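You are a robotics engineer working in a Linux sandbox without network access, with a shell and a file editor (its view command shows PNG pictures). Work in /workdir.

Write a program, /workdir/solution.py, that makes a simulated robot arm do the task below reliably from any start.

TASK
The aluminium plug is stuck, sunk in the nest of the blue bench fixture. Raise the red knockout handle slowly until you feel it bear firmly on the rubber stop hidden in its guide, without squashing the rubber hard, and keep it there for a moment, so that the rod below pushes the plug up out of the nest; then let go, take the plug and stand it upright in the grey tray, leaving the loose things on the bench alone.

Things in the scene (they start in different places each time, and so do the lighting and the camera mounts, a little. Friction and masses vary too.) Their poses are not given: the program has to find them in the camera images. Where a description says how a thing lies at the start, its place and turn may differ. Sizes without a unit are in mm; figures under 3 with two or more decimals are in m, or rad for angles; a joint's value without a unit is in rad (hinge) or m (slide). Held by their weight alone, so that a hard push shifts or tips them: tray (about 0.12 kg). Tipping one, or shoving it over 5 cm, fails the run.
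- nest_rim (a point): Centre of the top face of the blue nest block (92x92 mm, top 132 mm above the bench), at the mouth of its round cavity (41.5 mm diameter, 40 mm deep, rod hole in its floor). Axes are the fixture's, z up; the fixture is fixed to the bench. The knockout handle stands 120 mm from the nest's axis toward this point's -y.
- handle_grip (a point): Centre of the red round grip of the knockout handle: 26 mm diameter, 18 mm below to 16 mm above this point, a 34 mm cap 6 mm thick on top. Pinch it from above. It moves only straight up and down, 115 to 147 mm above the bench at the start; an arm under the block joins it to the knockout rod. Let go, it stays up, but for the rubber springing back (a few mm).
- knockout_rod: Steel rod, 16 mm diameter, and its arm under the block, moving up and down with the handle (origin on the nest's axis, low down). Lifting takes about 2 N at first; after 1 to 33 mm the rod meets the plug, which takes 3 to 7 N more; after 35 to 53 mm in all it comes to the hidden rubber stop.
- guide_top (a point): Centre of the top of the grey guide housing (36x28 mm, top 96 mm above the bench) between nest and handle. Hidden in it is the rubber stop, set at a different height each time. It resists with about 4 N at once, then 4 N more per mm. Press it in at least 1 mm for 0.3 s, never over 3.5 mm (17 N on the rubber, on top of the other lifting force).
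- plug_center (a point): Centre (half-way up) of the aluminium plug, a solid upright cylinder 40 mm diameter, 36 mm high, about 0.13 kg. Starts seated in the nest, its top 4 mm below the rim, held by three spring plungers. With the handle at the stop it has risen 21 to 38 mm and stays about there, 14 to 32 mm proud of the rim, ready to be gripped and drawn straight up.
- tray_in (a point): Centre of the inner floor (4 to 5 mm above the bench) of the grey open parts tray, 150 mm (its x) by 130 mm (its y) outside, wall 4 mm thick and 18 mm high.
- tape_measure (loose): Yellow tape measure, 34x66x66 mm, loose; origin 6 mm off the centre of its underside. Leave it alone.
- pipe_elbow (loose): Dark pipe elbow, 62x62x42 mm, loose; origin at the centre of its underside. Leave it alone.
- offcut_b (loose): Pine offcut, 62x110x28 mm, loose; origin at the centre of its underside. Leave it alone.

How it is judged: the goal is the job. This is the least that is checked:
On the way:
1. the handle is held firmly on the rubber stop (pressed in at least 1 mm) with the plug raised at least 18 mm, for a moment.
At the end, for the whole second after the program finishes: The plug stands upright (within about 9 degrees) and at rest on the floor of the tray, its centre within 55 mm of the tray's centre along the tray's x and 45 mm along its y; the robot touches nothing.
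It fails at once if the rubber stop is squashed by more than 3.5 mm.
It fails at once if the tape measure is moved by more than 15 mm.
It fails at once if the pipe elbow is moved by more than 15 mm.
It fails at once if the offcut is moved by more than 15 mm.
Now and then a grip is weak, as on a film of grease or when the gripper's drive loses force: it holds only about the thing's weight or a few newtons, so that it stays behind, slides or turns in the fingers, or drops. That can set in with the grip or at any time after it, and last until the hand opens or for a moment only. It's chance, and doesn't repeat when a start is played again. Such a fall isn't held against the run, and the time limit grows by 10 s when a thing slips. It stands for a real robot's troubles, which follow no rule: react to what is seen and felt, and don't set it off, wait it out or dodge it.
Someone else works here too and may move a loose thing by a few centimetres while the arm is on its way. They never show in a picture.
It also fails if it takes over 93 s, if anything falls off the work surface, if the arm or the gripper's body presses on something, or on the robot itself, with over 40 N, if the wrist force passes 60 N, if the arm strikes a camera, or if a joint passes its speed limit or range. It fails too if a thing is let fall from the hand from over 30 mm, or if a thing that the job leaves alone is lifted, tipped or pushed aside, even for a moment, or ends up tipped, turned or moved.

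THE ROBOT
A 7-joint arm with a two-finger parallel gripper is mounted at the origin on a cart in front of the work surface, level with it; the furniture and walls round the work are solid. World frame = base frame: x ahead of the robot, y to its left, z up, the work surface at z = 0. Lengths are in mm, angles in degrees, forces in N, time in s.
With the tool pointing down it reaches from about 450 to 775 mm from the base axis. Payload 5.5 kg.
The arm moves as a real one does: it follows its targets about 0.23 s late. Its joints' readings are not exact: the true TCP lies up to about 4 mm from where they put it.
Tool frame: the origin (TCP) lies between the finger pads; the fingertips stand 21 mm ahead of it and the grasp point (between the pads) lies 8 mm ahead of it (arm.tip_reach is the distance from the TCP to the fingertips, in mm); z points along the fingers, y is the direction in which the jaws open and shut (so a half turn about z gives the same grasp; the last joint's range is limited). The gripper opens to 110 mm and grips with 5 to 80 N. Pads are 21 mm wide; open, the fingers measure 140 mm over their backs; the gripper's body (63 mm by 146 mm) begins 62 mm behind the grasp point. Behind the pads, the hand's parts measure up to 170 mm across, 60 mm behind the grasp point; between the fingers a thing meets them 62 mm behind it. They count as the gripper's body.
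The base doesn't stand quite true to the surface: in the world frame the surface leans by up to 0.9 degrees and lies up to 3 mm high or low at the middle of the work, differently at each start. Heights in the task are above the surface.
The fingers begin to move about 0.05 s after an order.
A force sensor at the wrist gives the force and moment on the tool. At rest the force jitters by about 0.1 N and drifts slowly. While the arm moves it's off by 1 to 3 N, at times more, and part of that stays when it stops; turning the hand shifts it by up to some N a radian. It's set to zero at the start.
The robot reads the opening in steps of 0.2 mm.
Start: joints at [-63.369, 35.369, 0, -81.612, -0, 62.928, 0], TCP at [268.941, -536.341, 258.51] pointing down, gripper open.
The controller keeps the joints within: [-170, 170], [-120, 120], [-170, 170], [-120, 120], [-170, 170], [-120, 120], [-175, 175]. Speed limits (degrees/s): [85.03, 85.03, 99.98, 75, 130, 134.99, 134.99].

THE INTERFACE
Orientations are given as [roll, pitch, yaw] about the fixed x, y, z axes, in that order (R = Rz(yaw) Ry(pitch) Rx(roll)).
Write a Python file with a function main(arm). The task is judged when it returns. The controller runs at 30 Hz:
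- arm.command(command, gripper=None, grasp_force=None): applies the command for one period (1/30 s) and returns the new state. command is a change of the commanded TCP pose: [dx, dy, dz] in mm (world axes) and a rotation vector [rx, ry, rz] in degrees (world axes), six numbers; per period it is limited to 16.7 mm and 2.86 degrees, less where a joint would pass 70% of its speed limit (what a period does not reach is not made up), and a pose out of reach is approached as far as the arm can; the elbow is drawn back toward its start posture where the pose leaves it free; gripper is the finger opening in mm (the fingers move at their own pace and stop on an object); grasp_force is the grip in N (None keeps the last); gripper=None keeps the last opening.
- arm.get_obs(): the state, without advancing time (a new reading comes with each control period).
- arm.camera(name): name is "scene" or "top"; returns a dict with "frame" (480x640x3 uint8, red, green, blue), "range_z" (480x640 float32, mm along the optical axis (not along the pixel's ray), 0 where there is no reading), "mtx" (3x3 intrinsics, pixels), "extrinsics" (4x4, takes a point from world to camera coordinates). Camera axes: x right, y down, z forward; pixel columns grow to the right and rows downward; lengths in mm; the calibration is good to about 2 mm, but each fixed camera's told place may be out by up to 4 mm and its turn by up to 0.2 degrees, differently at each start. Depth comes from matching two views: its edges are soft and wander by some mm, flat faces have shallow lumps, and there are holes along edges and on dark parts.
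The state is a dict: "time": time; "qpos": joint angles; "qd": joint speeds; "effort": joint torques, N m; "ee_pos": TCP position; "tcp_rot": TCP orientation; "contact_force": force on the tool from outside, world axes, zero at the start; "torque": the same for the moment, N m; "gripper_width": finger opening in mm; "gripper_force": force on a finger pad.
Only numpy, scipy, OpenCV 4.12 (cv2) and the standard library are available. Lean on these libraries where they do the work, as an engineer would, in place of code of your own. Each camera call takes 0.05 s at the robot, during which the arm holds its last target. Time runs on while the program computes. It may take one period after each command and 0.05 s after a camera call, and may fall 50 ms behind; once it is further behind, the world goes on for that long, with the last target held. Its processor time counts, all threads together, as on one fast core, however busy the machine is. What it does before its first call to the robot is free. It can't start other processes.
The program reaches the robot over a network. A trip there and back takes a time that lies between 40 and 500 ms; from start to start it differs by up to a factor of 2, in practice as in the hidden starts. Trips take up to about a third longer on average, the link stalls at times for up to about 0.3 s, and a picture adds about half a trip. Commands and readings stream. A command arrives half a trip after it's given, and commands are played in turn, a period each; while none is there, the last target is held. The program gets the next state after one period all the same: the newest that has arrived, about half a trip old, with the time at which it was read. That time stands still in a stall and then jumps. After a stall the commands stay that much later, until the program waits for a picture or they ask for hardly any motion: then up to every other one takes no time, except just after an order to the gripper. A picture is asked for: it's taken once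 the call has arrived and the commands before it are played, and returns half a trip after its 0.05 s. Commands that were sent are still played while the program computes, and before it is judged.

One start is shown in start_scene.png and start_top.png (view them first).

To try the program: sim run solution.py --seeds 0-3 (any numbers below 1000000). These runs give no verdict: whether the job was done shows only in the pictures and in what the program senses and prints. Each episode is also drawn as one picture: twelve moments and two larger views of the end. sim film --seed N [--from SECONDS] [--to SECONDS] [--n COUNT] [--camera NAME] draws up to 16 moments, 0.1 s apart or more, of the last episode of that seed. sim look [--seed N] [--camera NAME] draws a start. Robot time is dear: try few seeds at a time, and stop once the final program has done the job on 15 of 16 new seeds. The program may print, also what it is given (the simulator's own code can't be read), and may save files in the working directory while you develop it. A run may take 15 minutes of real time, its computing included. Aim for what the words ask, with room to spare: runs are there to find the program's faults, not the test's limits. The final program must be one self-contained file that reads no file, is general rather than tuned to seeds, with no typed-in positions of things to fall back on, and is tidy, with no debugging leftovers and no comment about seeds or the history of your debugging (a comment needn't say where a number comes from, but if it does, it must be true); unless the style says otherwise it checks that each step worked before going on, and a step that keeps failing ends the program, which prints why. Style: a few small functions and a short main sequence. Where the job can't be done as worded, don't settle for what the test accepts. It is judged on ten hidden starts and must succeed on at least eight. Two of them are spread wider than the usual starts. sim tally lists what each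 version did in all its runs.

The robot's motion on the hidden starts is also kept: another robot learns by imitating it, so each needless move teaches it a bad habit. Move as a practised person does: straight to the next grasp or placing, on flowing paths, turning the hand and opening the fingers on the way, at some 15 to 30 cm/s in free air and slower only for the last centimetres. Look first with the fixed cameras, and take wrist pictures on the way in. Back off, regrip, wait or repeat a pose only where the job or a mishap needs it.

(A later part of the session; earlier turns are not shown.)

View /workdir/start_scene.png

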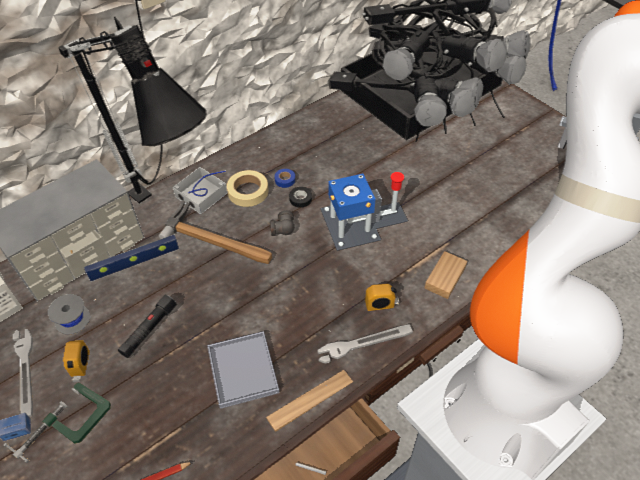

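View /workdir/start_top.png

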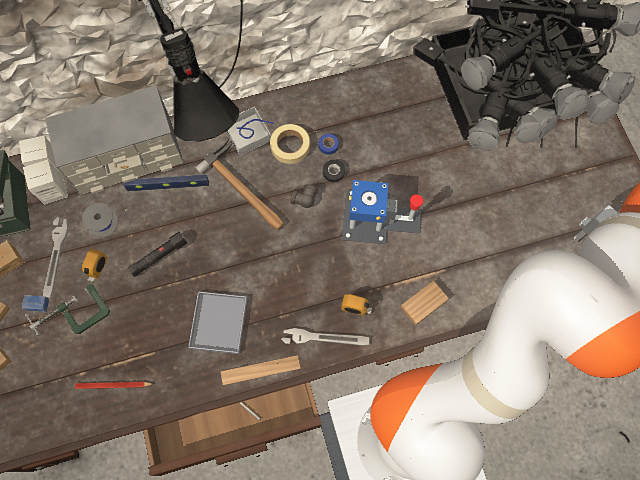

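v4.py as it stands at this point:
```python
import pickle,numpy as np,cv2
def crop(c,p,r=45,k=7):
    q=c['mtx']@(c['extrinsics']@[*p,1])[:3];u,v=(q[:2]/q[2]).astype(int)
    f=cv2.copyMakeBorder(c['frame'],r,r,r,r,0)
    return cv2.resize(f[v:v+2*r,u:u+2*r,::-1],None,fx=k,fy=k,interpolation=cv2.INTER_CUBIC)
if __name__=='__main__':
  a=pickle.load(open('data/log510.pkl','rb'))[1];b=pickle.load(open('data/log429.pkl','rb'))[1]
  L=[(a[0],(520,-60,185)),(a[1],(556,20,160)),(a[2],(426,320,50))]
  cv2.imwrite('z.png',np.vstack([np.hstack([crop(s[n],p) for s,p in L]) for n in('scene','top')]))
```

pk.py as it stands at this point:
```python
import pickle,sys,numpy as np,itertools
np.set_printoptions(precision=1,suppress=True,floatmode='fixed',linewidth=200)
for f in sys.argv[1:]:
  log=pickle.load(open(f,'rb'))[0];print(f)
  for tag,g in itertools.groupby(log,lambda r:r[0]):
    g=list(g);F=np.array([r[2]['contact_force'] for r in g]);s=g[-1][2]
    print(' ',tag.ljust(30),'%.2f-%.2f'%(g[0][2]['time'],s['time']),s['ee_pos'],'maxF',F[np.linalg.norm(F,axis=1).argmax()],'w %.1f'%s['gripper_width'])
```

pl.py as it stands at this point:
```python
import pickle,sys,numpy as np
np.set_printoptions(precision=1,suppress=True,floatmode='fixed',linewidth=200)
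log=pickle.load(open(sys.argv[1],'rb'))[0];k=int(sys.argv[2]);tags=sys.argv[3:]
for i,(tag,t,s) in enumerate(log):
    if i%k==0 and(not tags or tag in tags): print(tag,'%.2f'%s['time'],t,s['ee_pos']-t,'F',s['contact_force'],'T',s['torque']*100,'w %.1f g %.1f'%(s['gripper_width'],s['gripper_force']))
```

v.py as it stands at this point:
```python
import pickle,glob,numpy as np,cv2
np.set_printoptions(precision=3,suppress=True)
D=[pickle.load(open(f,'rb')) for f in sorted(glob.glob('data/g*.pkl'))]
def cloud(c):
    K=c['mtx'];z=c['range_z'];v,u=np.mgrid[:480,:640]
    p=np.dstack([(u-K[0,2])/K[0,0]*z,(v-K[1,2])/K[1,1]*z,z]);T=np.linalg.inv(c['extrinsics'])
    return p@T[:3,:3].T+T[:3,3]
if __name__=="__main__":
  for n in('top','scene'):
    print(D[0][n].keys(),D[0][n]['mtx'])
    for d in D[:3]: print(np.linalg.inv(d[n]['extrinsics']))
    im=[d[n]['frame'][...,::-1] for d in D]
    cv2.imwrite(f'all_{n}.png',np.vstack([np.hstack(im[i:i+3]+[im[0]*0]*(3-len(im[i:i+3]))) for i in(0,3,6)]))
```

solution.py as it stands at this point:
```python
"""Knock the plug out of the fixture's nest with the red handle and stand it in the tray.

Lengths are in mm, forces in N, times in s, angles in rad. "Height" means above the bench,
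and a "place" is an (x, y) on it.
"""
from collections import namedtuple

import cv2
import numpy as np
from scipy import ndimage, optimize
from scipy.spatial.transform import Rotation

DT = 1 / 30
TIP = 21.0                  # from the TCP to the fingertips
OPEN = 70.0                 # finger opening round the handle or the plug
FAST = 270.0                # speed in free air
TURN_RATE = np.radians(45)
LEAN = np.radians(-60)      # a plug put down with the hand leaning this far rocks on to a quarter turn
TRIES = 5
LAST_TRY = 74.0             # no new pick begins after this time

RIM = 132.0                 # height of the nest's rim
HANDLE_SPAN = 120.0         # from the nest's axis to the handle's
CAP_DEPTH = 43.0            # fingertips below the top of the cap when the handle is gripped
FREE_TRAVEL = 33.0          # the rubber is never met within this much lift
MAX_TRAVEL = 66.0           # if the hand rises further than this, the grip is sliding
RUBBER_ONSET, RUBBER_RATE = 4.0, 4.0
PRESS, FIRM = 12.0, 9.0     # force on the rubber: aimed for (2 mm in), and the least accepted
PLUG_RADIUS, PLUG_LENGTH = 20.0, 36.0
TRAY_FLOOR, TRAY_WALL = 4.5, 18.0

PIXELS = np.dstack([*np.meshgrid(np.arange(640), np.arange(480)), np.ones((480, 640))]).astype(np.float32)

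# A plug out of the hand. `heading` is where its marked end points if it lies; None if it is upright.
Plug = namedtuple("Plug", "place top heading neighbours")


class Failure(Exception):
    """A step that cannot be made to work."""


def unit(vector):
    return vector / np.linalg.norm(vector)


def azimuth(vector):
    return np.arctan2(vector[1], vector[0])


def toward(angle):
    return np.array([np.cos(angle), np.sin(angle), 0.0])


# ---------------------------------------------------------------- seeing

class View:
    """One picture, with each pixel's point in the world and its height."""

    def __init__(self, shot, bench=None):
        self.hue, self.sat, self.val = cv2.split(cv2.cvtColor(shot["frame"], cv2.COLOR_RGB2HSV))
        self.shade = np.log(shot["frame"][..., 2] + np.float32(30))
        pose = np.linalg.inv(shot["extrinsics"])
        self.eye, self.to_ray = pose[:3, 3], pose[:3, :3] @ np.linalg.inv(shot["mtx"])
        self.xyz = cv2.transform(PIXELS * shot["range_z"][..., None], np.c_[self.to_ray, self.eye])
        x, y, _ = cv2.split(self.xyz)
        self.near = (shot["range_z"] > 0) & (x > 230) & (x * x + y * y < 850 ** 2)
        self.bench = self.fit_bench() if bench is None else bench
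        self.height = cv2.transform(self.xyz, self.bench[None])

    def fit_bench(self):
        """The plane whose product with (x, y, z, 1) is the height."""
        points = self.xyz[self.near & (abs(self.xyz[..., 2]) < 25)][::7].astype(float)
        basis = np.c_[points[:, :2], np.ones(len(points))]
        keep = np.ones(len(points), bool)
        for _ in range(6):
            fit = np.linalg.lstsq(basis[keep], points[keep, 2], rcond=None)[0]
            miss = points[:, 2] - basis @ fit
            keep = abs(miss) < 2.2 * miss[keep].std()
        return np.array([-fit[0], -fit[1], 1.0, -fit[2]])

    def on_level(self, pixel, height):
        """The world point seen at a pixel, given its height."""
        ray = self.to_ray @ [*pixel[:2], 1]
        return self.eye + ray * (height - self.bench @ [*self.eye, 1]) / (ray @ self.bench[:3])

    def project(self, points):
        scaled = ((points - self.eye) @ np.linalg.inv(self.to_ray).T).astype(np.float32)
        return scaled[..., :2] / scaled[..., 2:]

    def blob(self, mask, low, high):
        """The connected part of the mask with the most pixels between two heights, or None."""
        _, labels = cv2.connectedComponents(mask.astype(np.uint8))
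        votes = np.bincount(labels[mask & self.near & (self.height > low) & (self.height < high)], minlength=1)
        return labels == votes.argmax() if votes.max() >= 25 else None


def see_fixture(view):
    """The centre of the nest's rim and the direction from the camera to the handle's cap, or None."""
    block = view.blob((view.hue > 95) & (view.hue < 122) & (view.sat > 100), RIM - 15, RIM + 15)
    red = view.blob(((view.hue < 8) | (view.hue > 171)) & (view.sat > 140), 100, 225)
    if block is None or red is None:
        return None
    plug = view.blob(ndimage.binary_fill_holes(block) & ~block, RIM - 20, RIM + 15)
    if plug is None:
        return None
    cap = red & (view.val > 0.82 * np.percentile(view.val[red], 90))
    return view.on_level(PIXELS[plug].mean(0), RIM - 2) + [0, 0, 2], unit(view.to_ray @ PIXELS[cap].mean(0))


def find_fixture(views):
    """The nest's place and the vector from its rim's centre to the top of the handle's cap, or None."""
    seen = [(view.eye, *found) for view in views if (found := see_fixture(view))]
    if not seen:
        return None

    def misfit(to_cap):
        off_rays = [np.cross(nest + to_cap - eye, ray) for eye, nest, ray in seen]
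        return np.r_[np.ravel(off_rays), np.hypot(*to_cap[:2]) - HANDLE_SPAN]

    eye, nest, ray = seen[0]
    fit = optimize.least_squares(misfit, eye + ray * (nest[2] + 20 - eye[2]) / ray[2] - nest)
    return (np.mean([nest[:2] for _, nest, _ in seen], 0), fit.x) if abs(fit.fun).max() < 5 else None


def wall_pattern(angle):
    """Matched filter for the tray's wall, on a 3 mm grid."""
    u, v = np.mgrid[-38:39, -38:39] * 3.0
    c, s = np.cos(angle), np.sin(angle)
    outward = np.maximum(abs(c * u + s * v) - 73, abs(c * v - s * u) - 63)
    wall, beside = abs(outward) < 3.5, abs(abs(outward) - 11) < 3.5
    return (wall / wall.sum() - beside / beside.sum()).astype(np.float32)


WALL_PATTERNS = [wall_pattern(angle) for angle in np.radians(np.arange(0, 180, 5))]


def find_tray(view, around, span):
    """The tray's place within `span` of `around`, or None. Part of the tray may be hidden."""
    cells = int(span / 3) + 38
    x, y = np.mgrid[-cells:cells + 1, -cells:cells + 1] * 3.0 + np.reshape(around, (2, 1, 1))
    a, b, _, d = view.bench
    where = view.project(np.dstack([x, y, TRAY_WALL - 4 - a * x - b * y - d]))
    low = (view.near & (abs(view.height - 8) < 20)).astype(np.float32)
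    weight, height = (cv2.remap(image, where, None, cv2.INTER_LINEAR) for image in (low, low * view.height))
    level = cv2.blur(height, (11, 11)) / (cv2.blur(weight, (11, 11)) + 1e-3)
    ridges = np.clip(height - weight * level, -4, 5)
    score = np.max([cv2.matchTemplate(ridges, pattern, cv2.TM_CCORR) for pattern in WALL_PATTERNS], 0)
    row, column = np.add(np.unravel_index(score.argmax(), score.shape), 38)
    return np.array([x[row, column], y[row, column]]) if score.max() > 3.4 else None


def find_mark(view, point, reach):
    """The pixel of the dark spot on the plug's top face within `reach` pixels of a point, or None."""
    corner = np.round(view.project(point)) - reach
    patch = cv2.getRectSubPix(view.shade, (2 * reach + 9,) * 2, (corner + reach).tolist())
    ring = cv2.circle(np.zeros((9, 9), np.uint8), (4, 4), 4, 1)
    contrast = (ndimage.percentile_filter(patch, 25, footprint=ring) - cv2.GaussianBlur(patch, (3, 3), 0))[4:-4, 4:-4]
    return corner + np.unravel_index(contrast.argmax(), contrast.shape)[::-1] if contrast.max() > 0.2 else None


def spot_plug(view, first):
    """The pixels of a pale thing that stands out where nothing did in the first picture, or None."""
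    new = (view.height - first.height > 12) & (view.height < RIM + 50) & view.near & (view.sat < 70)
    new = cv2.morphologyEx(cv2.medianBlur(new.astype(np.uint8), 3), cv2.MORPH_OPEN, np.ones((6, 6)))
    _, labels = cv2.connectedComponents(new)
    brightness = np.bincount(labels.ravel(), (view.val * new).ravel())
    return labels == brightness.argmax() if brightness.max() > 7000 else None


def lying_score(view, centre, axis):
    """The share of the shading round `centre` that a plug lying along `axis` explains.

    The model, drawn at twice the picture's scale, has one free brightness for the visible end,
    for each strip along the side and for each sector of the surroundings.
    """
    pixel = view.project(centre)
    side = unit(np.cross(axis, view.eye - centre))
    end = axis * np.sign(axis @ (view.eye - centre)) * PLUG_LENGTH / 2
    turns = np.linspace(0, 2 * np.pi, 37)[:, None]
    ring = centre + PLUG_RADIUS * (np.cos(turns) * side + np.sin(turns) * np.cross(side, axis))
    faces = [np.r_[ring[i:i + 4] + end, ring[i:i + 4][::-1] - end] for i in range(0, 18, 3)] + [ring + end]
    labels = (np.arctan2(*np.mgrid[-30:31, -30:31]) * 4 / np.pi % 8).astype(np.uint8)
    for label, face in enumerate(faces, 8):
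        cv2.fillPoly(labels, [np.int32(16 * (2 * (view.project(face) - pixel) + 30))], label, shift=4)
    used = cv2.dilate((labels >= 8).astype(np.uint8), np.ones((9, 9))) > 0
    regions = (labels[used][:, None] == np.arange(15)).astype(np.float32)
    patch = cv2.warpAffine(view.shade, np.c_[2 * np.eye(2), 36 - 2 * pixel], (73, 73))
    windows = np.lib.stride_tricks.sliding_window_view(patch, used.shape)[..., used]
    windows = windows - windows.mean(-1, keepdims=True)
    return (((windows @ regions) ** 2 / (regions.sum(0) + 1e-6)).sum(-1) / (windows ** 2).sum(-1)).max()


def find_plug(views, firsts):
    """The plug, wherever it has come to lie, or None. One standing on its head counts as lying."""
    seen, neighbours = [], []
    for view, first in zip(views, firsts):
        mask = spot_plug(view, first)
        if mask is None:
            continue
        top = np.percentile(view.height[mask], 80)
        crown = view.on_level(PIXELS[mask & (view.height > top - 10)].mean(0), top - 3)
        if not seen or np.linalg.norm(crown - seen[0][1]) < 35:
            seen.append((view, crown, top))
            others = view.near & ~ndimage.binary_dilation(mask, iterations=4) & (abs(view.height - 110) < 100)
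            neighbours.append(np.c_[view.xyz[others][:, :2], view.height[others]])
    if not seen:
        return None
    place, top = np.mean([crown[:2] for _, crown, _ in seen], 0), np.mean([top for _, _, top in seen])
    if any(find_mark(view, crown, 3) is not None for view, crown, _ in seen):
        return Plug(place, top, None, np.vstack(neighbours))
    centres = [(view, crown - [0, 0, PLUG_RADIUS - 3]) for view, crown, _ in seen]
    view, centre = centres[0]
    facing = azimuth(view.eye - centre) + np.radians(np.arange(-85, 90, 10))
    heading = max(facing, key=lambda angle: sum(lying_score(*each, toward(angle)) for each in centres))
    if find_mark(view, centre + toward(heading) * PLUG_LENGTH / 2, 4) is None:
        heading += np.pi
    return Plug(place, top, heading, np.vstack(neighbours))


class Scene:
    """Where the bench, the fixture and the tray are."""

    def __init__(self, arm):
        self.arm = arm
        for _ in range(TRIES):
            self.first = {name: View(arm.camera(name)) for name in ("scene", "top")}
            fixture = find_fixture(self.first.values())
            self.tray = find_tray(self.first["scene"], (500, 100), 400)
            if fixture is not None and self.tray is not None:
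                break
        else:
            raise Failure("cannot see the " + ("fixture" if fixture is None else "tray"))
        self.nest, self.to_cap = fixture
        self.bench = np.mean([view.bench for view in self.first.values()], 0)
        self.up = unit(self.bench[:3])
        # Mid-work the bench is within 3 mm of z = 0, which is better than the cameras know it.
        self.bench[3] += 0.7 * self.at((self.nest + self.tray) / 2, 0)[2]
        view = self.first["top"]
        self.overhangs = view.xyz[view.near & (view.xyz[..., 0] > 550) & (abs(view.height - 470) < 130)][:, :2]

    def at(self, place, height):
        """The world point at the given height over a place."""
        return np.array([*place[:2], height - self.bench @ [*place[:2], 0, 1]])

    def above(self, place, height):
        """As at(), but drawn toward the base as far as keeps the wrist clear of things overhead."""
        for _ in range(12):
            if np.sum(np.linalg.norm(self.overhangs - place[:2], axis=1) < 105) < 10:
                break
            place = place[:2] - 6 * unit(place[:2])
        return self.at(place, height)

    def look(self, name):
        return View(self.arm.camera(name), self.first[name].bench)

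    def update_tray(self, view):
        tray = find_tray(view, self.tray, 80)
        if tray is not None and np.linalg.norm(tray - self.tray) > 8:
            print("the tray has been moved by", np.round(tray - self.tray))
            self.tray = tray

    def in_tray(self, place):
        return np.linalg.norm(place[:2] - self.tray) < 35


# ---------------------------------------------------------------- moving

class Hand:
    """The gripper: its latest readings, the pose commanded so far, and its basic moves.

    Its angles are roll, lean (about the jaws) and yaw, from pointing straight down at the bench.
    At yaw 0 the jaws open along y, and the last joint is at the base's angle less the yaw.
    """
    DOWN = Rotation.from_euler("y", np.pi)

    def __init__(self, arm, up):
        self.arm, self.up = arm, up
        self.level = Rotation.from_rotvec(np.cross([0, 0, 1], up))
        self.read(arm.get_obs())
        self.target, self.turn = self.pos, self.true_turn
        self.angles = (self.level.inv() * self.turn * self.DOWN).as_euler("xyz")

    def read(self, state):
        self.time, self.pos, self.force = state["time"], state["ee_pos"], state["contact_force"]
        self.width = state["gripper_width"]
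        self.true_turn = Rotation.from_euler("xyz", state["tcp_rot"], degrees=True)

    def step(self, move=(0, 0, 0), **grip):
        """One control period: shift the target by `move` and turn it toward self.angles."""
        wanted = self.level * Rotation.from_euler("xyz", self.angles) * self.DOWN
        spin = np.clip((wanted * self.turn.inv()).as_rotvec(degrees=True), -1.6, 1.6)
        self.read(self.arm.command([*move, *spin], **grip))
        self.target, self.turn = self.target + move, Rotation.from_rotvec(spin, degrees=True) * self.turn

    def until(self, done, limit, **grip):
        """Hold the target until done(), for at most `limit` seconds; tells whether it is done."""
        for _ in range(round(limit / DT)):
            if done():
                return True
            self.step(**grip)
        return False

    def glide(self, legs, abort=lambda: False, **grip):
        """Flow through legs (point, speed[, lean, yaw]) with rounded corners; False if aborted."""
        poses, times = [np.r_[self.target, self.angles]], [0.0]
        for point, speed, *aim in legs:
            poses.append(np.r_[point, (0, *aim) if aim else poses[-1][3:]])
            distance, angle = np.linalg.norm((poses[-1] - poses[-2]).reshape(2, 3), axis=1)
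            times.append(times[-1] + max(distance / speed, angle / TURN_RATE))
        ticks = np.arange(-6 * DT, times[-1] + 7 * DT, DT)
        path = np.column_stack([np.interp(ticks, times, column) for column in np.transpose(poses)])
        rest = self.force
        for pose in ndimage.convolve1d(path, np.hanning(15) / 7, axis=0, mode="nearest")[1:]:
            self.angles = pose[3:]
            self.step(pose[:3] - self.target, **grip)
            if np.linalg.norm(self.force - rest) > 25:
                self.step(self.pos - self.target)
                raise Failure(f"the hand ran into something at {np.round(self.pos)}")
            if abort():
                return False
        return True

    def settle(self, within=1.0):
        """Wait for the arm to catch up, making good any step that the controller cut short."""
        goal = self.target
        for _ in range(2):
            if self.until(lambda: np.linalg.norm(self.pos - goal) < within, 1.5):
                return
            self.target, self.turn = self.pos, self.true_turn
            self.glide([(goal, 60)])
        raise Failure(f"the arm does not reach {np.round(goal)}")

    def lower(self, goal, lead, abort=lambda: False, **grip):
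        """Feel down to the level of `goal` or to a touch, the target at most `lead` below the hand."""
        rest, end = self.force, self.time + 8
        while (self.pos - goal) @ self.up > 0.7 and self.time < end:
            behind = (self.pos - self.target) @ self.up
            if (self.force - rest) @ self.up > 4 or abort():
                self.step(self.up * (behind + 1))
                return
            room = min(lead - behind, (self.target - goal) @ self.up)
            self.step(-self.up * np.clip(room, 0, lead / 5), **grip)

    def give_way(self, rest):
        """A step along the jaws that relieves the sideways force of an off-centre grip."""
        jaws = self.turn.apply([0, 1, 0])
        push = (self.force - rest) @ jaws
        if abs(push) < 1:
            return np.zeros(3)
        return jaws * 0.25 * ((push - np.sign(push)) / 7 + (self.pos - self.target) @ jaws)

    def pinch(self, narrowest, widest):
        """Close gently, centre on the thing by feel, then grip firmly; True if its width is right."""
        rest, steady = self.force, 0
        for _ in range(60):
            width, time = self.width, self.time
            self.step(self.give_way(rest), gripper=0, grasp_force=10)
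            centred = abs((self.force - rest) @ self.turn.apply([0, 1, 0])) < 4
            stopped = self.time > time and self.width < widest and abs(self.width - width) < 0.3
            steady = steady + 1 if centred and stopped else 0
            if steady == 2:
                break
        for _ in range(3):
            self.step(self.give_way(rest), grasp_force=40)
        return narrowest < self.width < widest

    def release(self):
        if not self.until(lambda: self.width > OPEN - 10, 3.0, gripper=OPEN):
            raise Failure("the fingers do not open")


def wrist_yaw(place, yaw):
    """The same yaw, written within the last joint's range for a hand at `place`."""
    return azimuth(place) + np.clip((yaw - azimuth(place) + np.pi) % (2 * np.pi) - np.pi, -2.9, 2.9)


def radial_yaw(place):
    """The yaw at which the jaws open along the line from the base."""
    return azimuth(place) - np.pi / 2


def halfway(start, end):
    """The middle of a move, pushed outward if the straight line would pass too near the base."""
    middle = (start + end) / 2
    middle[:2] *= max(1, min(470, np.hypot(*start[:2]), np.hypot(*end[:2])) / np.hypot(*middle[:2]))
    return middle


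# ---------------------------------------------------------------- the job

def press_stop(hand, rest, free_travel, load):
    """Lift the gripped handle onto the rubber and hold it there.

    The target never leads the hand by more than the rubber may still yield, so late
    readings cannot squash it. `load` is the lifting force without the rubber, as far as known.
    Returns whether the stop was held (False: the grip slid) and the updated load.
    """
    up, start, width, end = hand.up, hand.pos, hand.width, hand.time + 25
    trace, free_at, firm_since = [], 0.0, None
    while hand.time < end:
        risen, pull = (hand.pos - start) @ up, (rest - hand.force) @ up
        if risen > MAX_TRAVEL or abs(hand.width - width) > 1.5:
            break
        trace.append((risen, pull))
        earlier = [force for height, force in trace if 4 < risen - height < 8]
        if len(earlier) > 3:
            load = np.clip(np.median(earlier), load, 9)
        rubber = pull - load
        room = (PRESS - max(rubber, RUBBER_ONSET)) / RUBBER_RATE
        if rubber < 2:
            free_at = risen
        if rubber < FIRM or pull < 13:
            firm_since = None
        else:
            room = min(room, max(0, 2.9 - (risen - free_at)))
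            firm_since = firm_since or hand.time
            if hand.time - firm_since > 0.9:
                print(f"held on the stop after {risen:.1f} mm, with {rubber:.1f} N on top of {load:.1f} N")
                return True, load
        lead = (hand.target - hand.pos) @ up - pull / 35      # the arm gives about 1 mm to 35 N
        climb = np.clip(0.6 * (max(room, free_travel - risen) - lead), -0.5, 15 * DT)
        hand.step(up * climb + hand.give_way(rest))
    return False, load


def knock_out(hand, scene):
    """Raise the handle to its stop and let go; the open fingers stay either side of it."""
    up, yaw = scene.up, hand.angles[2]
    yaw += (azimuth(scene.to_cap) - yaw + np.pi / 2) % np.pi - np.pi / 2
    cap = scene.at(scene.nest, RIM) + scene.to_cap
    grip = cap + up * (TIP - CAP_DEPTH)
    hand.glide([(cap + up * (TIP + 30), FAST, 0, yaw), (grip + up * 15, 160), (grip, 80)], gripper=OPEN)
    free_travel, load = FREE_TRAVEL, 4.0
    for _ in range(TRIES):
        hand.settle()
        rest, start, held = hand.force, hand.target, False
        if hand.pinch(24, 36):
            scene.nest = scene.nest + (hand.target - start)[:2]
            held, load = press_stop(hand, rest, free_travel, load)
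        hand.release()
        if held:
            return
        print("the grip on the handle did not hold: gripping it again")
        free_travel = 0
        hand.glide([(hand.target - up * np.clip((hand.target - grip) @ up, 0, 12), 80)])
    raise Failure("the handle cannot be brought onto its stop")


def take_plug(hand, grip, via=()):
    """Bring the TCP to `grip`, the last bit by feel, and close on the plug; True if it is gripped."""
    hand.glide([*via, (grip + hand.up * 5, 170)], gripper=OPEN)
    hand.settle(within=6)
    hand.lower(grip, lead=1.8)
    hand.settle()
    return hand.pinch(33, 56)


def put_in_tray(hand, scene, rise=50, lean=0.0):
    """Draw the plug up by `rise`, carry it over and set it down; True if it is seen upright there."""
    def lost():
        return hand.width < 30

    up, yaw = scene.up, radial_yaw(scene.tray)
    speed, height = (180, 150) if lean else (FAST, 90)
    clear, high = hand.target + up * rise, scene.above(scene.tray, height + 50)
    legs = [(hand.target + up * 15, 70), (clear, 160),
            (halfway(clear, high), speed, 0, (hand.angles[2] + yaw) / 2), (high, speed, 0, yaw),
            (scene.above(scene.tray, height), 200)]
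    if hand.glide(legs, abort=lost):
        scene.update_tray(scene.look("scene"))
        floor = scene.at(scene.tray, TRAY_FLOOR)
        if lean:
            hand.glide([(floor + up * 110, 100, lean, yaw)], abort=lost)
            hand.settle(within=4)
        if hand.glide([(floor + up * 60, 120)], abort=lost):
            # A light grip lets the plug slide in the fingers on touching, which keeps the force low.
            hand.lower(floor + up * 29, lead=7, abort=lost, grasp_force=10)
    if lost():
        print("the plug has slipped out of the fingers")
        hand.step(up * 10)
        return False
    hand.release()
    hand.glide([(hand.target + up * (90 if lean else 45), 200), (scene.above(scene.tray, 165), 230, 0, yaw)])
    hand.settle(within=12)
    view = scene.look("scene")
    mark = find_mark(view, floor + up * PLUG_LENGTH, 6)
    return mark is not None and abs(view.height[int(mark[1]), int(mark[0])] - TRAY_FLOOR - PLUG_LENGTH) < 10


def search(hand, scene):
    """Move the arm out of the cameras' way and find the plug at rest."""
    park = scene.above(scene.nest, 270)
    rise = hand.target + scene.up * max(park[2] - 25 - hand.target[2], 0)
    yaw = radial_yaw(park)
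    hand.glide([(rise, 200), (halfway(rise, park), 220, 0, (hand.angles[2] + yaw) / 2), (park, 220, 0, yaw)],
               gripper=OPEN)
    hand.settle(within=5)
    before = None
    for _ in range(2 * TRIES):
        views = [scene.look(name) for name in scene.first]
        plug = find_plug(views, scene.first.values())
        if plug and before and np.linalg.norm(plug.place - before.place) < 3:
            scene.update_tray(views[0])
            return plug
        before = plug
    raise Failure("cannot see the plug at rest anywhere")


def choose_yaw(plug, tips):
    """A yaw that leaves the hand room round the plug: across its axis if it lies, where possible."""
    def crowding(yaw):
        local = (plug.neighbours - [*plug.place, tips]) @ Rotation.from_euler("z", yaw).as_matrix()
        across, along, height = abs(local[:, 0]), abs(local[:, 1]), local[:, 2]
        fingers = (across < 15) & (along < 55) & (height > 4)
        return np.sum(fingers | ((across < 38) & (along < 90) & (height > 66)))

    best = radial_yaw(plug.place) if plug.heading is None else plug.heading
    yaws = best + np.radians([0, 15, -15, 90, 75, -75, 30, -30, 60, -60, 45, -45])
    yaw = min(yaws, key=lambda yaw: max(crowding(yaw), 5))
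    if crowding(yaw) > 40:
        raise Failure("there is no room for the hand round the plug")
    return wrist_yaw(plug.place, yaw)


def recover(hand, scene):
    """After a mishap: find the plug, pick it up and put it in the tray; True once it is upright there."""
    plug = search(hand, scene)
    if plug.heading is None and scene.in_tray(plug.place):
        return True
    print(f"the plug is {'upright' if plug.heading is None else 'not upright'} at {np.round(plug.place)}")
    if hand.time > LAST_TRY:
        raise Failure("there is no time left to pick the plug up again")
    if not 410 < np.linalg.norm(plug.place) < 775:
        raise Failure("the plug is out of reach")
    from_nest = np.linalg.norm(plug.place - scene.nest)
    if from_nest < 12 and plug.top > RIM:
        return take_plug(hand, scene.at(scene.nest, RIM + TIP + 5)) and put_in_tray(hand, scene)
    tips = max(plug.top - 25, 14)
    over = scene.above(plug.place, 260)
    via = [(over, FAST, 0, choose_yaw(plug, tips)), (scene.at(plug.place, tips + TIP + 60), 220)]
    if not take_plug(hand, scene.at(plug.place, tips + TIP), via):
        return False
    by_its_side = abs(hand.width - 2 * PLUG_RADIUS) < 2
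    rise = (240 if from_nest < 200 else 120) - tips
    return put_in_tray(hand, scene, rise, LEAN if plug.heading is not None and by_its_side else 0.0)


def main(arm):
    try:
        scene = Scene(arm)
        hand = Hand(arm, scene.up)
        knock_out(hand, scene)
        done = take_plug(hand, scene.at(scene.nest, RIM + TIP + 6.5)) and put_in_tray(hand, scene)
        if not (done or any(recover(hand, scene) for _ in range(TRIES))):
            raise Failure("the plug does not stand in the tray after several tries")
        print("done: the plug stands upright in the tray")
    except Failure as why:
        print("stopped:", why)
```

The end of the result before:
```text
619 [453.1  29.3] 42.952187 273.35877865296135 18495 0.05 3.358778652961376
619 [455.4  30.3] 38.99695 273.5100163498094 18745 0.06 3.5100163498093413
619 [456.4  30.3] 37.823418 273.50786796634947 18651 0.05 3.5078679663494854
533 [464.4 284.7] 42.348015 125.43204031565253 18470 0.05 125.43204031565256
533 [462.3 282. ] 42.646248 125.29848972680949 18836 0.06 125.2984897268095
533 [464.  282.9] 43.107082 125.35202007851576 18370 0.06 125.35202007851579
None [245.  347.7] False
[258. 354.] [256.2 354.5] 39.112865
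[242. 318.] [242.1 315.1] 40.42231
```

```bash
cd /workdir; cat > t_drop.py <<'E'
def meddle(s,tag,g):
    if tag=='glide:put_in_tray' or s.n>K:
        s.n+=1
        if K<s.n<=K+6: return dict(gripper=50)
        if s.n==K+7: return dict(gripper=0)
    return g
E
for p in "5 50" "6 64" "7 8"; do set -- $p; (cat solution.py wrap.py t_drop.py; echo K=$2) > dev.py; sim run dev.py --seeds $1; done
```

```text
seed 5: ran (55.42 s)
  peaks (forces smoothed over 0.04 s; joint_speed as a share of its limit): {'wrist_N': 19.61, 'joint_speed': 0.41}
  printed:
    held on the stop after 52.2 mm, with 11.1 N on top of 5.1 N
    the plug has slipped out of the fingers
    the tray has been moved by [ 0. 18.]
    the plug is not upright at [593. 120.]
    the plug is not upright at [576. 297.]
    done: the plug stands upright in the tray
    /workdir/data/L492.pkl
seed 5 drawn, picture: /workdir/pics/film_17_5.png
1 run
seed 6: ran (21.32 s)
  peaks (forces smoothed over 0.04 s; joint_speed as a share of its limit): {'wrist_N': 15.33, 'joint_speed': 0.31}
  printed:
    held on the stop after 54.4 mm, with 9.5 N on top of 4.8 N
    the plug has slipped out of the fingers
    done: the plug stands upright in the tray
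    /workdir/data/L624.pkl
seed 6 drawn, picture: /workdir/pics/film_18_6.png
1 run
seed 7: ran (16.05 s)
  peaks (forces smoothed over 0.04 s; joint_speed as a share of its limit): {'wrist_N': 17.41, 'joint_speed': 0.36}
  printed:
    held on the stop after 39.7 mm, with 11.3 N on top of 4.9 N
    the plug has slipped out of the fingers
    the plug is upright at [588. -73.]
    stopped: there is no room for the hand round the plug
    /workdir/data/L577.pkl
seed 7 drawn, picture: /workdir/pics/film_19_7.png
1 run
```

View /workdir/pics/film_17_5.png

```bash
cd /workdir; cat > v6.py <<'E'
from v4 import *
from solution import *
import sys
np.set_printoptions(precision=1,suppress=True)
R=[]
for f in sys.argv[1:]:
    log,sh=pickle.load(open(f'data/L{f}.pkl','rb'));first=[View(c) for _,n,c in sh[:2]];last=None
    for i in range(3,len(sh)):
        if sh[i][1]=='top' and sh[i][0]!=last:
            last=sh[i][0];vs=[View(sh[i-1][2],first[0].bench),View(sh[i][2],first[1].bench)];p=find_plug(vs,first)
            print(f,p and (p.place,p.top,p.heading and np.degrees(p.heading)%360),find_fixture(first)[0],[(m:=spot_plug(v,a)) is not None and m.sum() for v,a in zip(vs,first)])
            if p: R.append(np.vstack([crop(sh[j][2],[*p.place,p.top-18],30,6) for j in(i-1,i)]))
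cv2.imwrite('z.png',np.hstack(R))
E
python3 v6.py 492 624 577; python3 pk.py data/L492.pkl data/L624.pkl;  python3 pl.py data/L624.pkl 3 press_stop:knock_out | tail -22
```

View /workdir/z.png

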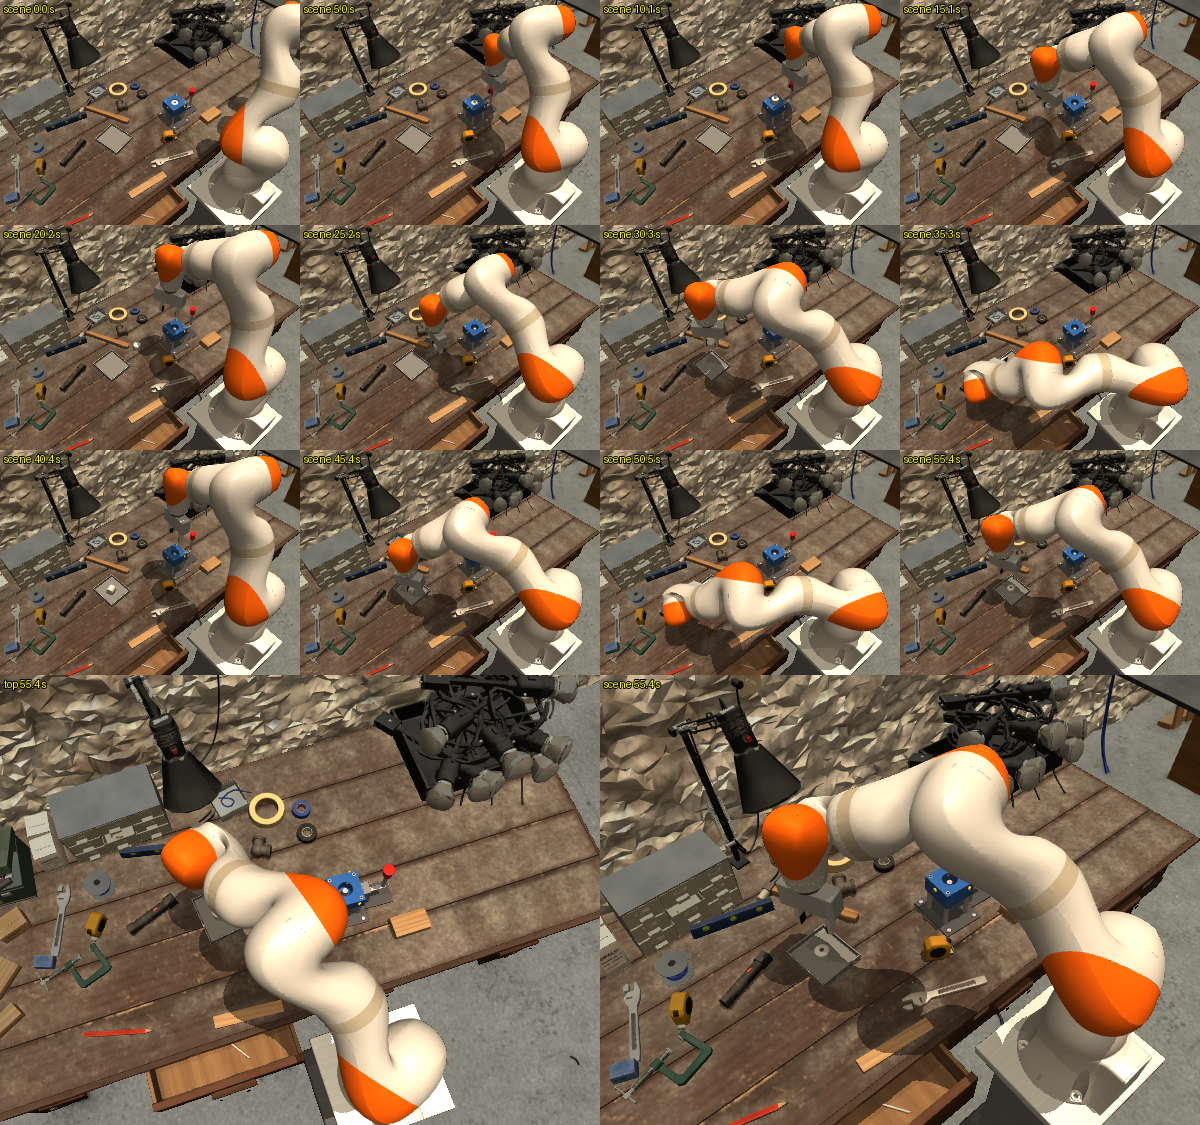

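```text
492 (array([592.5, 118.5]), np.float32(37.455025), np.float64(321.80650631105544)) [497.3 -66.5] [np.int64(245), np.int64(164)]
492 (array([577.3, 297.9]), np.float32(42.30063), np.float64(301.4249911197123)) [497.3 -66.5] [np.int64(291), np.int64(188)]
624 (array([462.7, 237.5]), np.float32(40.033123), None) [587.2 -27.1] [np.int64(312), np.int64(208)]
577 (array([586.7, -71.3]), np.float32(145.4865), None) [599.7 -72.1] [np.int64(85), False]
data/L492.pkl
  glide:knock_out                0.28-2.74 [ 491.4 -186.7  137.1] maxF [1.0 2.1 1.2] w 70.1
  until:settle                   2.77-3.04 [ 491.4 -186.3  127.7] maxF [ 0.8 -0.4 -0.6] w 70.1
  pinch:knock_out                3.08-3.68 [ 492.2 -186.3  126.9] maxF [ 6.5 -0.3  0.5] w 27.3
  press_stop:knock_out           3.68-10.64 [ 492.0 -186.4  179.1] maxF [  3.9   6.1 -18.7] w 27.3
  until:release                  10.68-10.91 [ 492.3 -187.0  179.7] maxF [  3.7   6.1 -17.6] w 64.2
  glide:take_plug                10.94-12.04 [497.7 -83.4 164.3] maxF [ 0.4 -1.5  0.2] w 70.1
  until:settle                   12.07-12.21 [498.1 -71.3 162.5] maxF [ 0.5  1.8 -0.7] w 70.1
  lower:take_plug                12.24-13.21 [498.2 -66.6 157.4] maxF [0.7 0.4 0.4] w 70.1
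  pinch:take_plug                13.24-13.61 [498.4 -66.5 156.9] maxF [5.0 1.5 3.2] w 39.3
  glide:put_in_tray              13.64-15.71 [574.5 233.8 148.6] maxF [ 2.0  1.4 -2.8] w 17.6
  put_in_tray:main               15.74-15.74 [576.2 241.1 146.2] maxF [0.3 1.4 0.1] w 8.7
  glide:search                   15.78-18.34 [504.3 -44.7 265.7] maxF [ 0.7  1.1 -3.0] w 70.1
  until:settle                   18.38-18.54 [499.6 -62.0 267.0] maxF [ 1.0 -1.9  0.1] w 70.1
  glide:take_plug                19.12-24.56 [592.8 120.2  57.4] maxF [ 0.3 -3.1 -0.3] w 70.1
  until:settle                   24.59-24.73 [592.6 120.2  44.5] maxF [ 0.3 -1.3 -1.7] w 70.1
  lower:take_plug                24.76-25.86 [592.6 120.2  35.2] maxF [ 0.4 -1.9 -0.0] w 70.1
  pinch:take_plug                25.89-26.26 [592.7 120.2  34.6] maxF [ 6.4 -0.8 -0.8] w 39.5
  glide:put_in_tray              26.29-33.63 [584.1 294.2  77.2] maxF [-1.1 -1.7  4.2] w 39.5
  lower:put_in_tray              33.67-35.03 [584.1 294.5  42.3] maxF [-4.1  3.7 14.4] w 39.7
  until:release                  35.07-35.23 [584.0 294.6  40.7] maxF [-4.5  4.0 17.9] w 60.5
  glide:put_in_tray              35.27-37.43 [583.6 294.4 163.2] maxF [-0.5  0.6 -3.0] w 70.1
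  glide:search                   37.60-40.07 [503.0 -48.8 266.1] maxF [-0.3 -1.4  1.6] w 70.1
  until:settle                   40.10-40.23 [499.5 -61.8 267.0] maxF [ 0.7 -2.1 -0.1] w 70.1
  glide:take_plug                40.81-43.64 [576.5 297.2  59.7] maxF [-0.2  2.7  2.1] w 70.1
  until:settle                   43.67-43.77 [576.3 297.1  49.7] maxF [ 1.0 -0.7 -1.5] w 70.1
  lower:take_plug                43.81-44.91 [576.3 297.1  39.9] maxF [ 0.3 -0.5 -0.4] w 70.1
  pinch:take_plug                44.94-45.31 [576.4 297.2  39.3] maxF [-0.8 -0.4  3.1] w 39.5
  glide:put_in_tray              45.34-49.78 [584.1 294.2  77.2] maxF [-1.1  0.3 -3.9] w 39.5
  lower:put_in_tray              49.82-51.55 [584.0 294.6  35.7] maxF [-0.4  0.7 -3.6] w 39.9
  until:release                  51.58-51.75 [584.0 294.6  35.3] maxF [-0.6  1.0 -2.7] w 60.5
  glide:put_in_tray              51.78-53.95 [583.6 294.4 162.6] maxF [-0.1  0.9 -3.3] w 70.1
data/L624.pkl
  glide:knock_out                0.23-3.13 [ 623.9 -141.3  140.1] maxF [2.0 1.1 1.6] w 70.1
  until:settle                   3.17-3.43 [ 624.0 -141.1  132.0] maxF [ 0.4  0.5 -0.1] w 70.1
  pinch:knock_out                3.47-3.83 [ 623.8 -141.2  131.3] maxF [-3.0 -1.6  1.7] w 27.3
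  press_stop:knock_out           3.87-11.13 [ 623.7 -140.8  185.7] maxF [ -1.5   4.8 -14.5] w 27.3
  until:release                  11.17-11.37 [ 624.1 -141.3  186.4] maxF [ -1.2   4.8 -14.4] w 63.1
  glide:take_plug                11.40-12.50 [591.7 -40.4 168.1] maxF [ 1.1 -1.7  0.4] w 70.1
  until:settle                   12.53-12.63 [588.7 -31.8 166.5] maxF [-0.5  1.0  0.1] w 70.1
  lower:take_plug                12.67-13.57 [587.0 -27.1 161.3] maxF [-0.6  0.2 -0.1] w 70.1
  pinch:take_plug                13.60-13.97 [587.1 -27.1 160.8] maxF [1.7 0.1 1.8] w 39.3
  glide:put_in_tray              14.00-16.62 [479.2 214.0  87.8] maxF [-0.5  1.6 -1.8] w 20.8
  put_in_tray:main               16.65-16.65 [479.3 214.0  85.9] maxF [ 0.7 -0.8  0.8] w 10.4
  glide:search                   16.68-19.08 [569.3  15.0 266.8] maxF [ 0.2 -0.3 -2.8] w 70.1
  until:settle                   19.12-19.42 [585.2 -22.9 270.7] maxF [ 0.5 -1.8  1.1] w 70.1
press_stop:knock_out 9.03 [ 624.1 -141.3  181.2] [-0.2  0.2 -1.8] F [-1.1  1.3 -4.3] T [23.5  9.9 -1.2] w 27.3 g 40.0
press_stop:knock_out 9.13 [ 624.1 -141.3  181.8] [-0.1  0.1 -1.8] F [-1.0  0.8 -3.5] T [15.8  9.3 -0.9] w 27.3 g 40.0
press_stop:knock_out 9.23 [ 624.1 -141.3  182.4] [-0.2  0.1 -1.8] F [-1.0  0.1 -2.3] T [ 7.8 10.9 -0.4] w 27.3 g 40.0
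press_stop:knock_out 9.33 [ 624.1 -141.3  183.0] [-0.1  0.1 -1.8] F [-0.9  0.6 -3.3] T [15.1 11.3 -1.0] w 27.3 g 40.0
press_stop:knock_out 9.43 [ 624.1 -141.3  183.6] [-0.2  0.1 -1.8] F [-1.1  0.7 -3.5] T [16.1 10.3 -2.3] w 27.3 g 40.0
press_stop:knock_out 9.53 [ 624.1 -141.3  184.2] [-0.2  0.1 -1.8] F [-1.1  0.6 -3.0] T [16.8  9.8 -2.6] w 27.3 g 40.0
press_stop:knock_out 9.63 [ 624.1 -141.3  184.7] [-0.2  0.1 -1.7] F [-1.2  1.7 -5.2] T [32.8 13.4 -1.7] w 27.3 g 40.0
press_stop:knock_out 9.73 [ 624.1 -141.3  185.3] [-0.3  0.2 -1.9] F [-1.5  2.3 -7.5] T [41.2  9.1 -2.8] w 27.3 g 40.0
press_stop:knock_out 9.83 [ 624.1 -141.3  185.9] [-0.3  0.3 -2.0] F [-1.2  2.8 -9.0] T [50.4  7.9 -4.7] w 27.3 g 40.0
press_stop:knock_out 9.93 [ 624.1 -141.3  186.2] [-0.3  0.4 -1.8] F [ -1.4   3.5 -10.6] T [60.1  8.1 -5.0] w 27.3 g 40.0
press_stop:knock_out 10.03 [ 624.1 -141.3  186.3] [-0.4  0.4 -1.4] F [ -1.0   4.0 -12.2] T [69.6  6.8 -4.3] w 27.3 g 40.0
press_stop:knock_out 10.13 [ 624.1 -141.3  186.5] [-0.4  0.4 -1.2] F [ -1.3   4.5 -13.1] T [73.4  4.3 -4.8] w 27.3 g 40.0
press_stop:knock_out 10.23 [ 624.1 -141.3  186.6] [-0.4  0.4 -1.1] F [ -1.1   4.6 -13.8] T [76.9  3.0 -5.6] w 27.3 g 40.0
press_stop:knock_out 10.33 [ 624.1 -141.3  186.4] [-0.4  0.4 -0.8] F [ -1.2   4.7 -14.3] T [80.4  3.8 -5.2] w 27.3 g 40.0
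press_stop:knock_out 10.43 [ 624.1 -141.3  186.4] [-0.4  0.5 -0.7] F [ -1.3   4.6 -14.5] T [81.4  2.9 -5.3] w 27.3 g 40.0
press_stop:knock_out 10.53 [ 624.1 -141.3  186.4] [-0.4  0.5 -0.7] F [ -1.2   4.8 -14.4] T [81.7  2.8 -6.3] w 27.3 g 40.0
press_stop:knock_out 10.63 [ 624.1 -141.3  186.4] [-0.4  0.5 -0.7] F [ -1.3   4.7 -14.5] T [79.8  3.5 -5.5] w 27.3 g 40.0
press_stop:knock_out 10.73 [ 624.1 -141.3  186.4] [-0.4  0.5 -0.7] F [ -1.2   4.5 -14.5] T [80.2  3.3 -6.8] w 27.3 g 40.0
press_stop:knock_out 10.83 [ 624.1 -141.3  186.4] [-0.4  0.4 -0.7] F [ -1.3   4.6 -14.3] T [79.7  2.9 -6.0] w 27.3 g 40.0
press_stop:knock_out 10.93 [ 624.1 -141.3  186.4] [-0.4  0.5 -0.7] F [ -1.2   4.6 -14.5] T [79.6  3.2 -5.8] w 27.3 g 40.0
press_stop:knock_out 11.03 [ 624.1 -141.3  186.4] [-0.4  0.5 -0.7] F [ -1.3   4.7 -14.4] T [80.1  3.4 -5.5] w 27.3 g 40.0
press_stop:knock_out 11.13 [ 624.1 -141.3  186.4] [-0.4  0.5 -0.7] F [ -1.4   4.6 -14.3] T [79.6  2.8 -5.1] w 27.3 g 40.0
```

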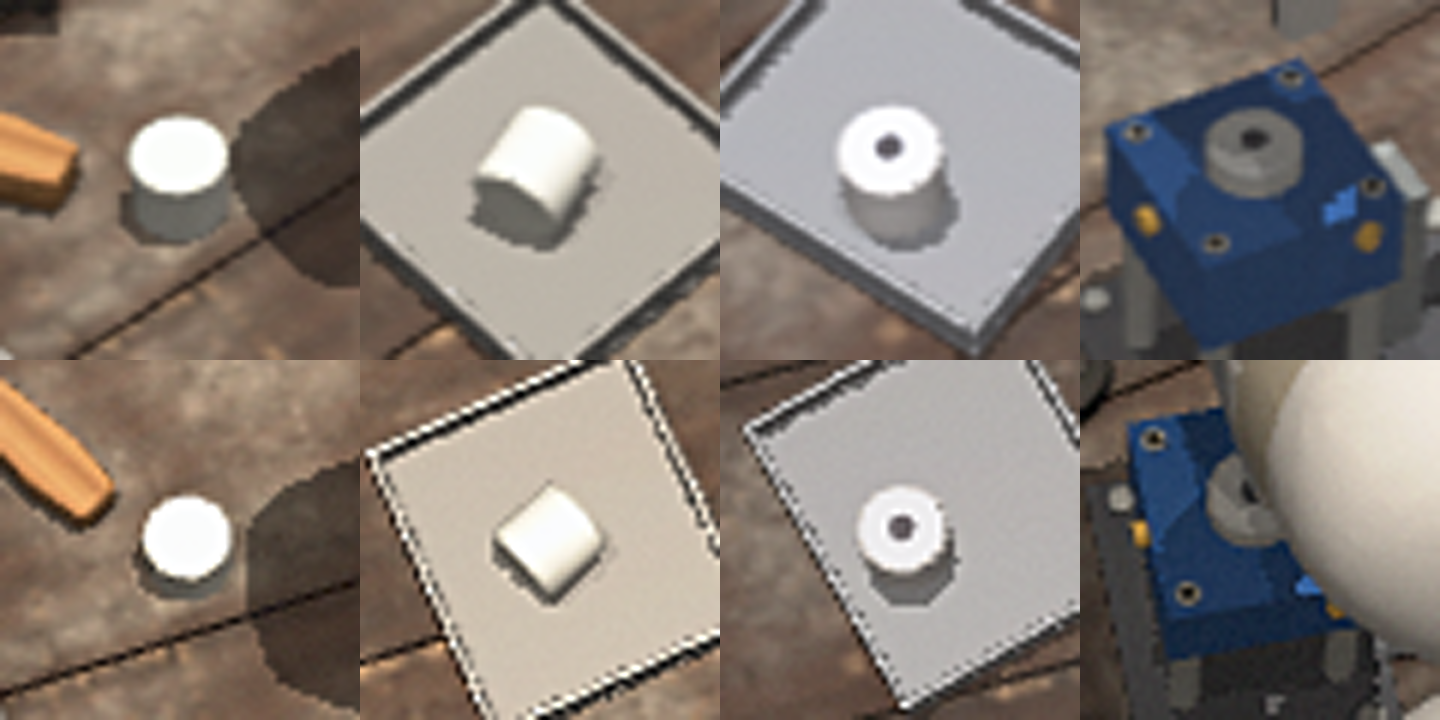

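```bash
cd /workdir; cp solution.py old.py; python3 - <<'E'
s=open('solution.py').read()
def rep(a,b):
    global s
    assert s.count(a)==1,a
    s=s.replace(a,b)
rep('''    cap = red & (view.val > 0.82 * np.percentile(view.val[red], 90))
''','')
rep("PIXELS[cap].mean(0)","PIXELS[red].mean(0)")
rep("direction from the camera to the handle's cap, or None","direction from the camera to the red grip, or None")
rep("nest + to_cap - eye, ray)","nest + to_cap - [0, 0, RED_MIDDLE] - eye, ray)")
rep("CAP_DEPTH = ","RED_MIDDLE = 15.0           # the middle of the red grip's outline, below the top of its cap\nCAP_DEPTH = ")
rep('''    return (np.mean([nest[:2] for _, nest, _ in seen], 0), fit.x) if abs(fit.fun).max() < 5 else None
''','''    if abs(fit.fun).max() > 4 or not -10 < fit.x[2] < 50:
        return None
    return np.mean([nest[:2] for _, nest, _ in seen], 0), fit.x
''')
rep("fixture = find_fixture(self.first.values())",'fixture = find_fixture(self.first.values()) or find_fixture([self.first["top"]])')
rep('''    new = (view.height - first.height > 12) & (view.height < RIM + 50) & view.near & (view.sat < 70)
    new = cv2.morphologyEx(cv2.medianBlur(new.astype(np.uint8), 3), cv2.MORPH_OPEN, np.ones((6, 6)))
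''','''    new = (cv2.medianBlur(view.height - first.height, 5) > 10) & (view.height < RIM + 50) & view.near & (view.sat < 70)
    new = cv2.morphologyEx(cv2.medianBlur(new.astype(np.uint8), 3), cv2.MORPH_OPEN, np.ones((6, 6)))
''')
rep("brightness.max() > 7000","brightness.max() > 6000")
rep('''    if any(find_mark(view, crown, 3) is not None for view, crown, _ in seen):
        return Plug(place, top, None, np.vstack(neighbours))
''','''    marks = [view.on_level(mark, top) for view, crown, _ in seen if (mark := find_mark(view, crown, 3)) is not None]
    if marks:
        return Plug(np.mean(marks, 0)[:2], top, None, np.vstack(neighbours))
''')
rep("from_nest < 12 and plug.top > RIM:","from_nest < 20 and plug.top > RIM:")
rep("FREE_TRAVEL = 33.0 ","FREE_TRAVEL = 31.0 ")
rep('''        ticks = np.arange(-6 * DT, times[-1] + 7 * DT, DT)
        path = np.column_stack([np.interp(ticks, times, column) for column in np.transpose(poses)])
        rest = self.force
        for pose in ndimage.convolve1d(path, np.hanning(15) / 7, axis=0, mode="nearest")[1:]:
''','''        ticks = np.arange(-2 * DT, times[-1] + 2 * DT, DT)
        path = np.column_stack([np.interp(ticks, times, column) for column in np.transpose(poses)])
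        path = ndimage.convolve1d(path, np.hanning(15) / 7, axis=0, mode="nearest")
        rest = self.force
        for pose in [*path, poses[-1]]:
''')
a=s.index("def press_stop");b=s.index("def knock_out")
s=s[:a]+'''def press_stop(hand, rest, free_travel, peak_load):
    """Lift the gripped handle onto the rubber and hold it there.

    The load (the lifting force without the rubber) is the least pull of the last 7 mm. A sliding
    grip would make that too low, so it is kept near `peak_load`, the highest load felt so far.
    The target never leads the hand by more than the rubber may still yield, so late readings
    cannot squash it. Returns whether the stop was held (False: the grip slid) and the peak load.
    """
    up, start, width, end = hand.up, hand.pos, hand.width, hand.time + 25
    trace, free_at, soft_at = [], 0.0, hand.time
    while hand.time < end:
        risen, pull = (hand.pos - start) @ up, (rest - hand.force) @ up
        if risen > MAX_TRAVEL or abs(hand.width - width) > 1.5:
            break
        trace.append((risen, pull))
        recent = [force for height, force in trace if risen - height < 7]
        level = min(ndimage.median_filter(recent, 5).min(), MAX_LOAD)
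        peak_load = max(peak_load, level)
        load = max(level, peak_load - 2.5, MIN_LOAD)
        rubber = pull - load
        if rubber < 2:
            free_at = risen
        room = (PRESS - max(rubber, RUBBER_ONSET)) / RUBBER_RATE
        if rubber < FIRM:
            room, least, soft_at = max(room, free_travel - risen), 0.5 * DT, hand.time
        elif hand.time - soft_at < HOLD:
            room, least = min(room, max(0, MAX_PRESS_TRAVEL - (risen - free_at))), -15 * DT
        else:
            print(f"held on the stop after {risen:.1f} mm, with {rubber:.1f} N on top of {load:.1f} N")
            return True, peak_load
        lead = (hand.target - hand.pos) @ up - pull / ARM_STIFFNESS
        hand.step(up * np.clip(0.6 * (room - lead), least, 15 * DT) + hand.give_way(rest))
    return False, peak_load


'''+s[b:]
rep('''PRESS, FIRM = 12.0, 9.0     # force on the rubber: aimed for (2 mm in), and the least accepted
''','''PRESS, FIRM = 12.0, 9.5     # force on the rubber: aimed for (2 mm in), and the least accepted
MAX_PRESS_TRAVEL = 2.9      # a firm press is not taken further than this from the first touch
HOLD = 0.9                  # time on the stop
MIN_LOAD, MAX_LOAD = 3.5, 9.0
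ARM_STIFFNESS = 28.0        # N/mm, vertical
''')
rep("free_travel, load = FREE_TRAVEL, 4.0","free_travel, peak_load = FREE_TRAVEL, 0.0")
rep("held, load = press_stop(hand, rest, free_travel, load)","held, peak_load = press_stop(hand, rest, free_travel, peak_load)")
open('solution.py','w').write(s)
E
cat > t5.py <<'E'
import old,solution as S,pickle,glob,numpy as np
from v import D
np.set_printoptions(precision=1,suppress=True)
for d in D:
    vs=[S.View(d[n]) for n in('scene','top')]
    a=old.find_fixture(vs)[1];print(a,S.find_fixture(vs)[1]-a,S.find_fixture(vs[1:])[1]-a)
for f in glob.glob('data/L*.pkl'):
    log,sh=pickle.load(open(f,'rb'));b=S.View(sh[0][2]).bench
E
python3 t5.py; python3 v6.py 492 624 577 619 533
```

```text
[   7.3 -119.9   25.7] [ 1.  -0.4  0.8] [0.5 0.1 4.1]
[ -45.7 -111.    30.7] [ 1.3 -0.9  0.9] [ 1.9 -0.7  1. ]
[ -39.2 -113.    19.2] [ 2.5 -1.5 -1.4] [ 2.2 -1.2  0.1]
[  21.3 -118.2   10.9] [ 0.5 -0.4  1.1] [0.1 0.1 5.7]
[  -5.8 -120.    19.5] [ 1.3 -0.8 -0.4] [-0.2  0.2  6.8]
[  37.  -114.1   20. ] [ 0.3 -0.5  1.2] [-0.2 -0.2  4.7]
[ -10.1 -119.1   19.1] [ 0.6 -0.7  0.4] [ 0.7 -0.5  1.3]
[ -25.8 -117.2   19.1] [ 1.6 -0.9 -0.6] [-0.2  0.   5.2]
492 (array([592.7, 118.7]), np.float32(37.251385), np.float64(321.80650631105544)) [497.3 -66.5] [np.int64(255), np.int64(189)]
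492 (array([577.7, 298.2]), np.float32(41.998714), np.float64(301.4500764667986)) [497.3 -66.5] [np.int64(301), np.int64(211)]
624 (array([466.2, 237.9]), np.float32(39.692337), None) [587.2 -27.1] [np.int64(317), np.int64(228)]
577 (array([595.7, -70. ]), np.float32(145.37064), None) [599.7 -72.1] [np.int64(104), False]
619 (array([455.8,  30.2]), np.float32(38.089043), np.float64(273.4600226254094)) [ 612.  -146.9] [np.int64(119), np.int64(142)]
619 (array([455.6,  29.9]), np.float32(38.570034), np.float64(273.4816154564611)) [ 612.  -146.9] [np.int64(116), np.int64(160)]
619 (array([452.6,  28.8]), np.float32(43.10065), np.float64(273.31125362236037)) [ 612.  -146.9] [np.int64(144), np.int64(159)]
533 (array([464. , 282.8]), np.float32(42.68068), np.float64(125.34546571476042)) [538.2 -87.3] [np.int64(342), np.int64(232)]
533 (array([462.4, 282.2]), np.float32(42.285038), np.float64(125.30553309380646)) [538.2 -87.3] [np.int64(316), np.int64(241)]
533 (array([464.6, 284.6]), np.float32(41.741703), np.float64(125.44377353562292)) [538.2 -87.3] [np.int64(297), np.int64(230)]
```

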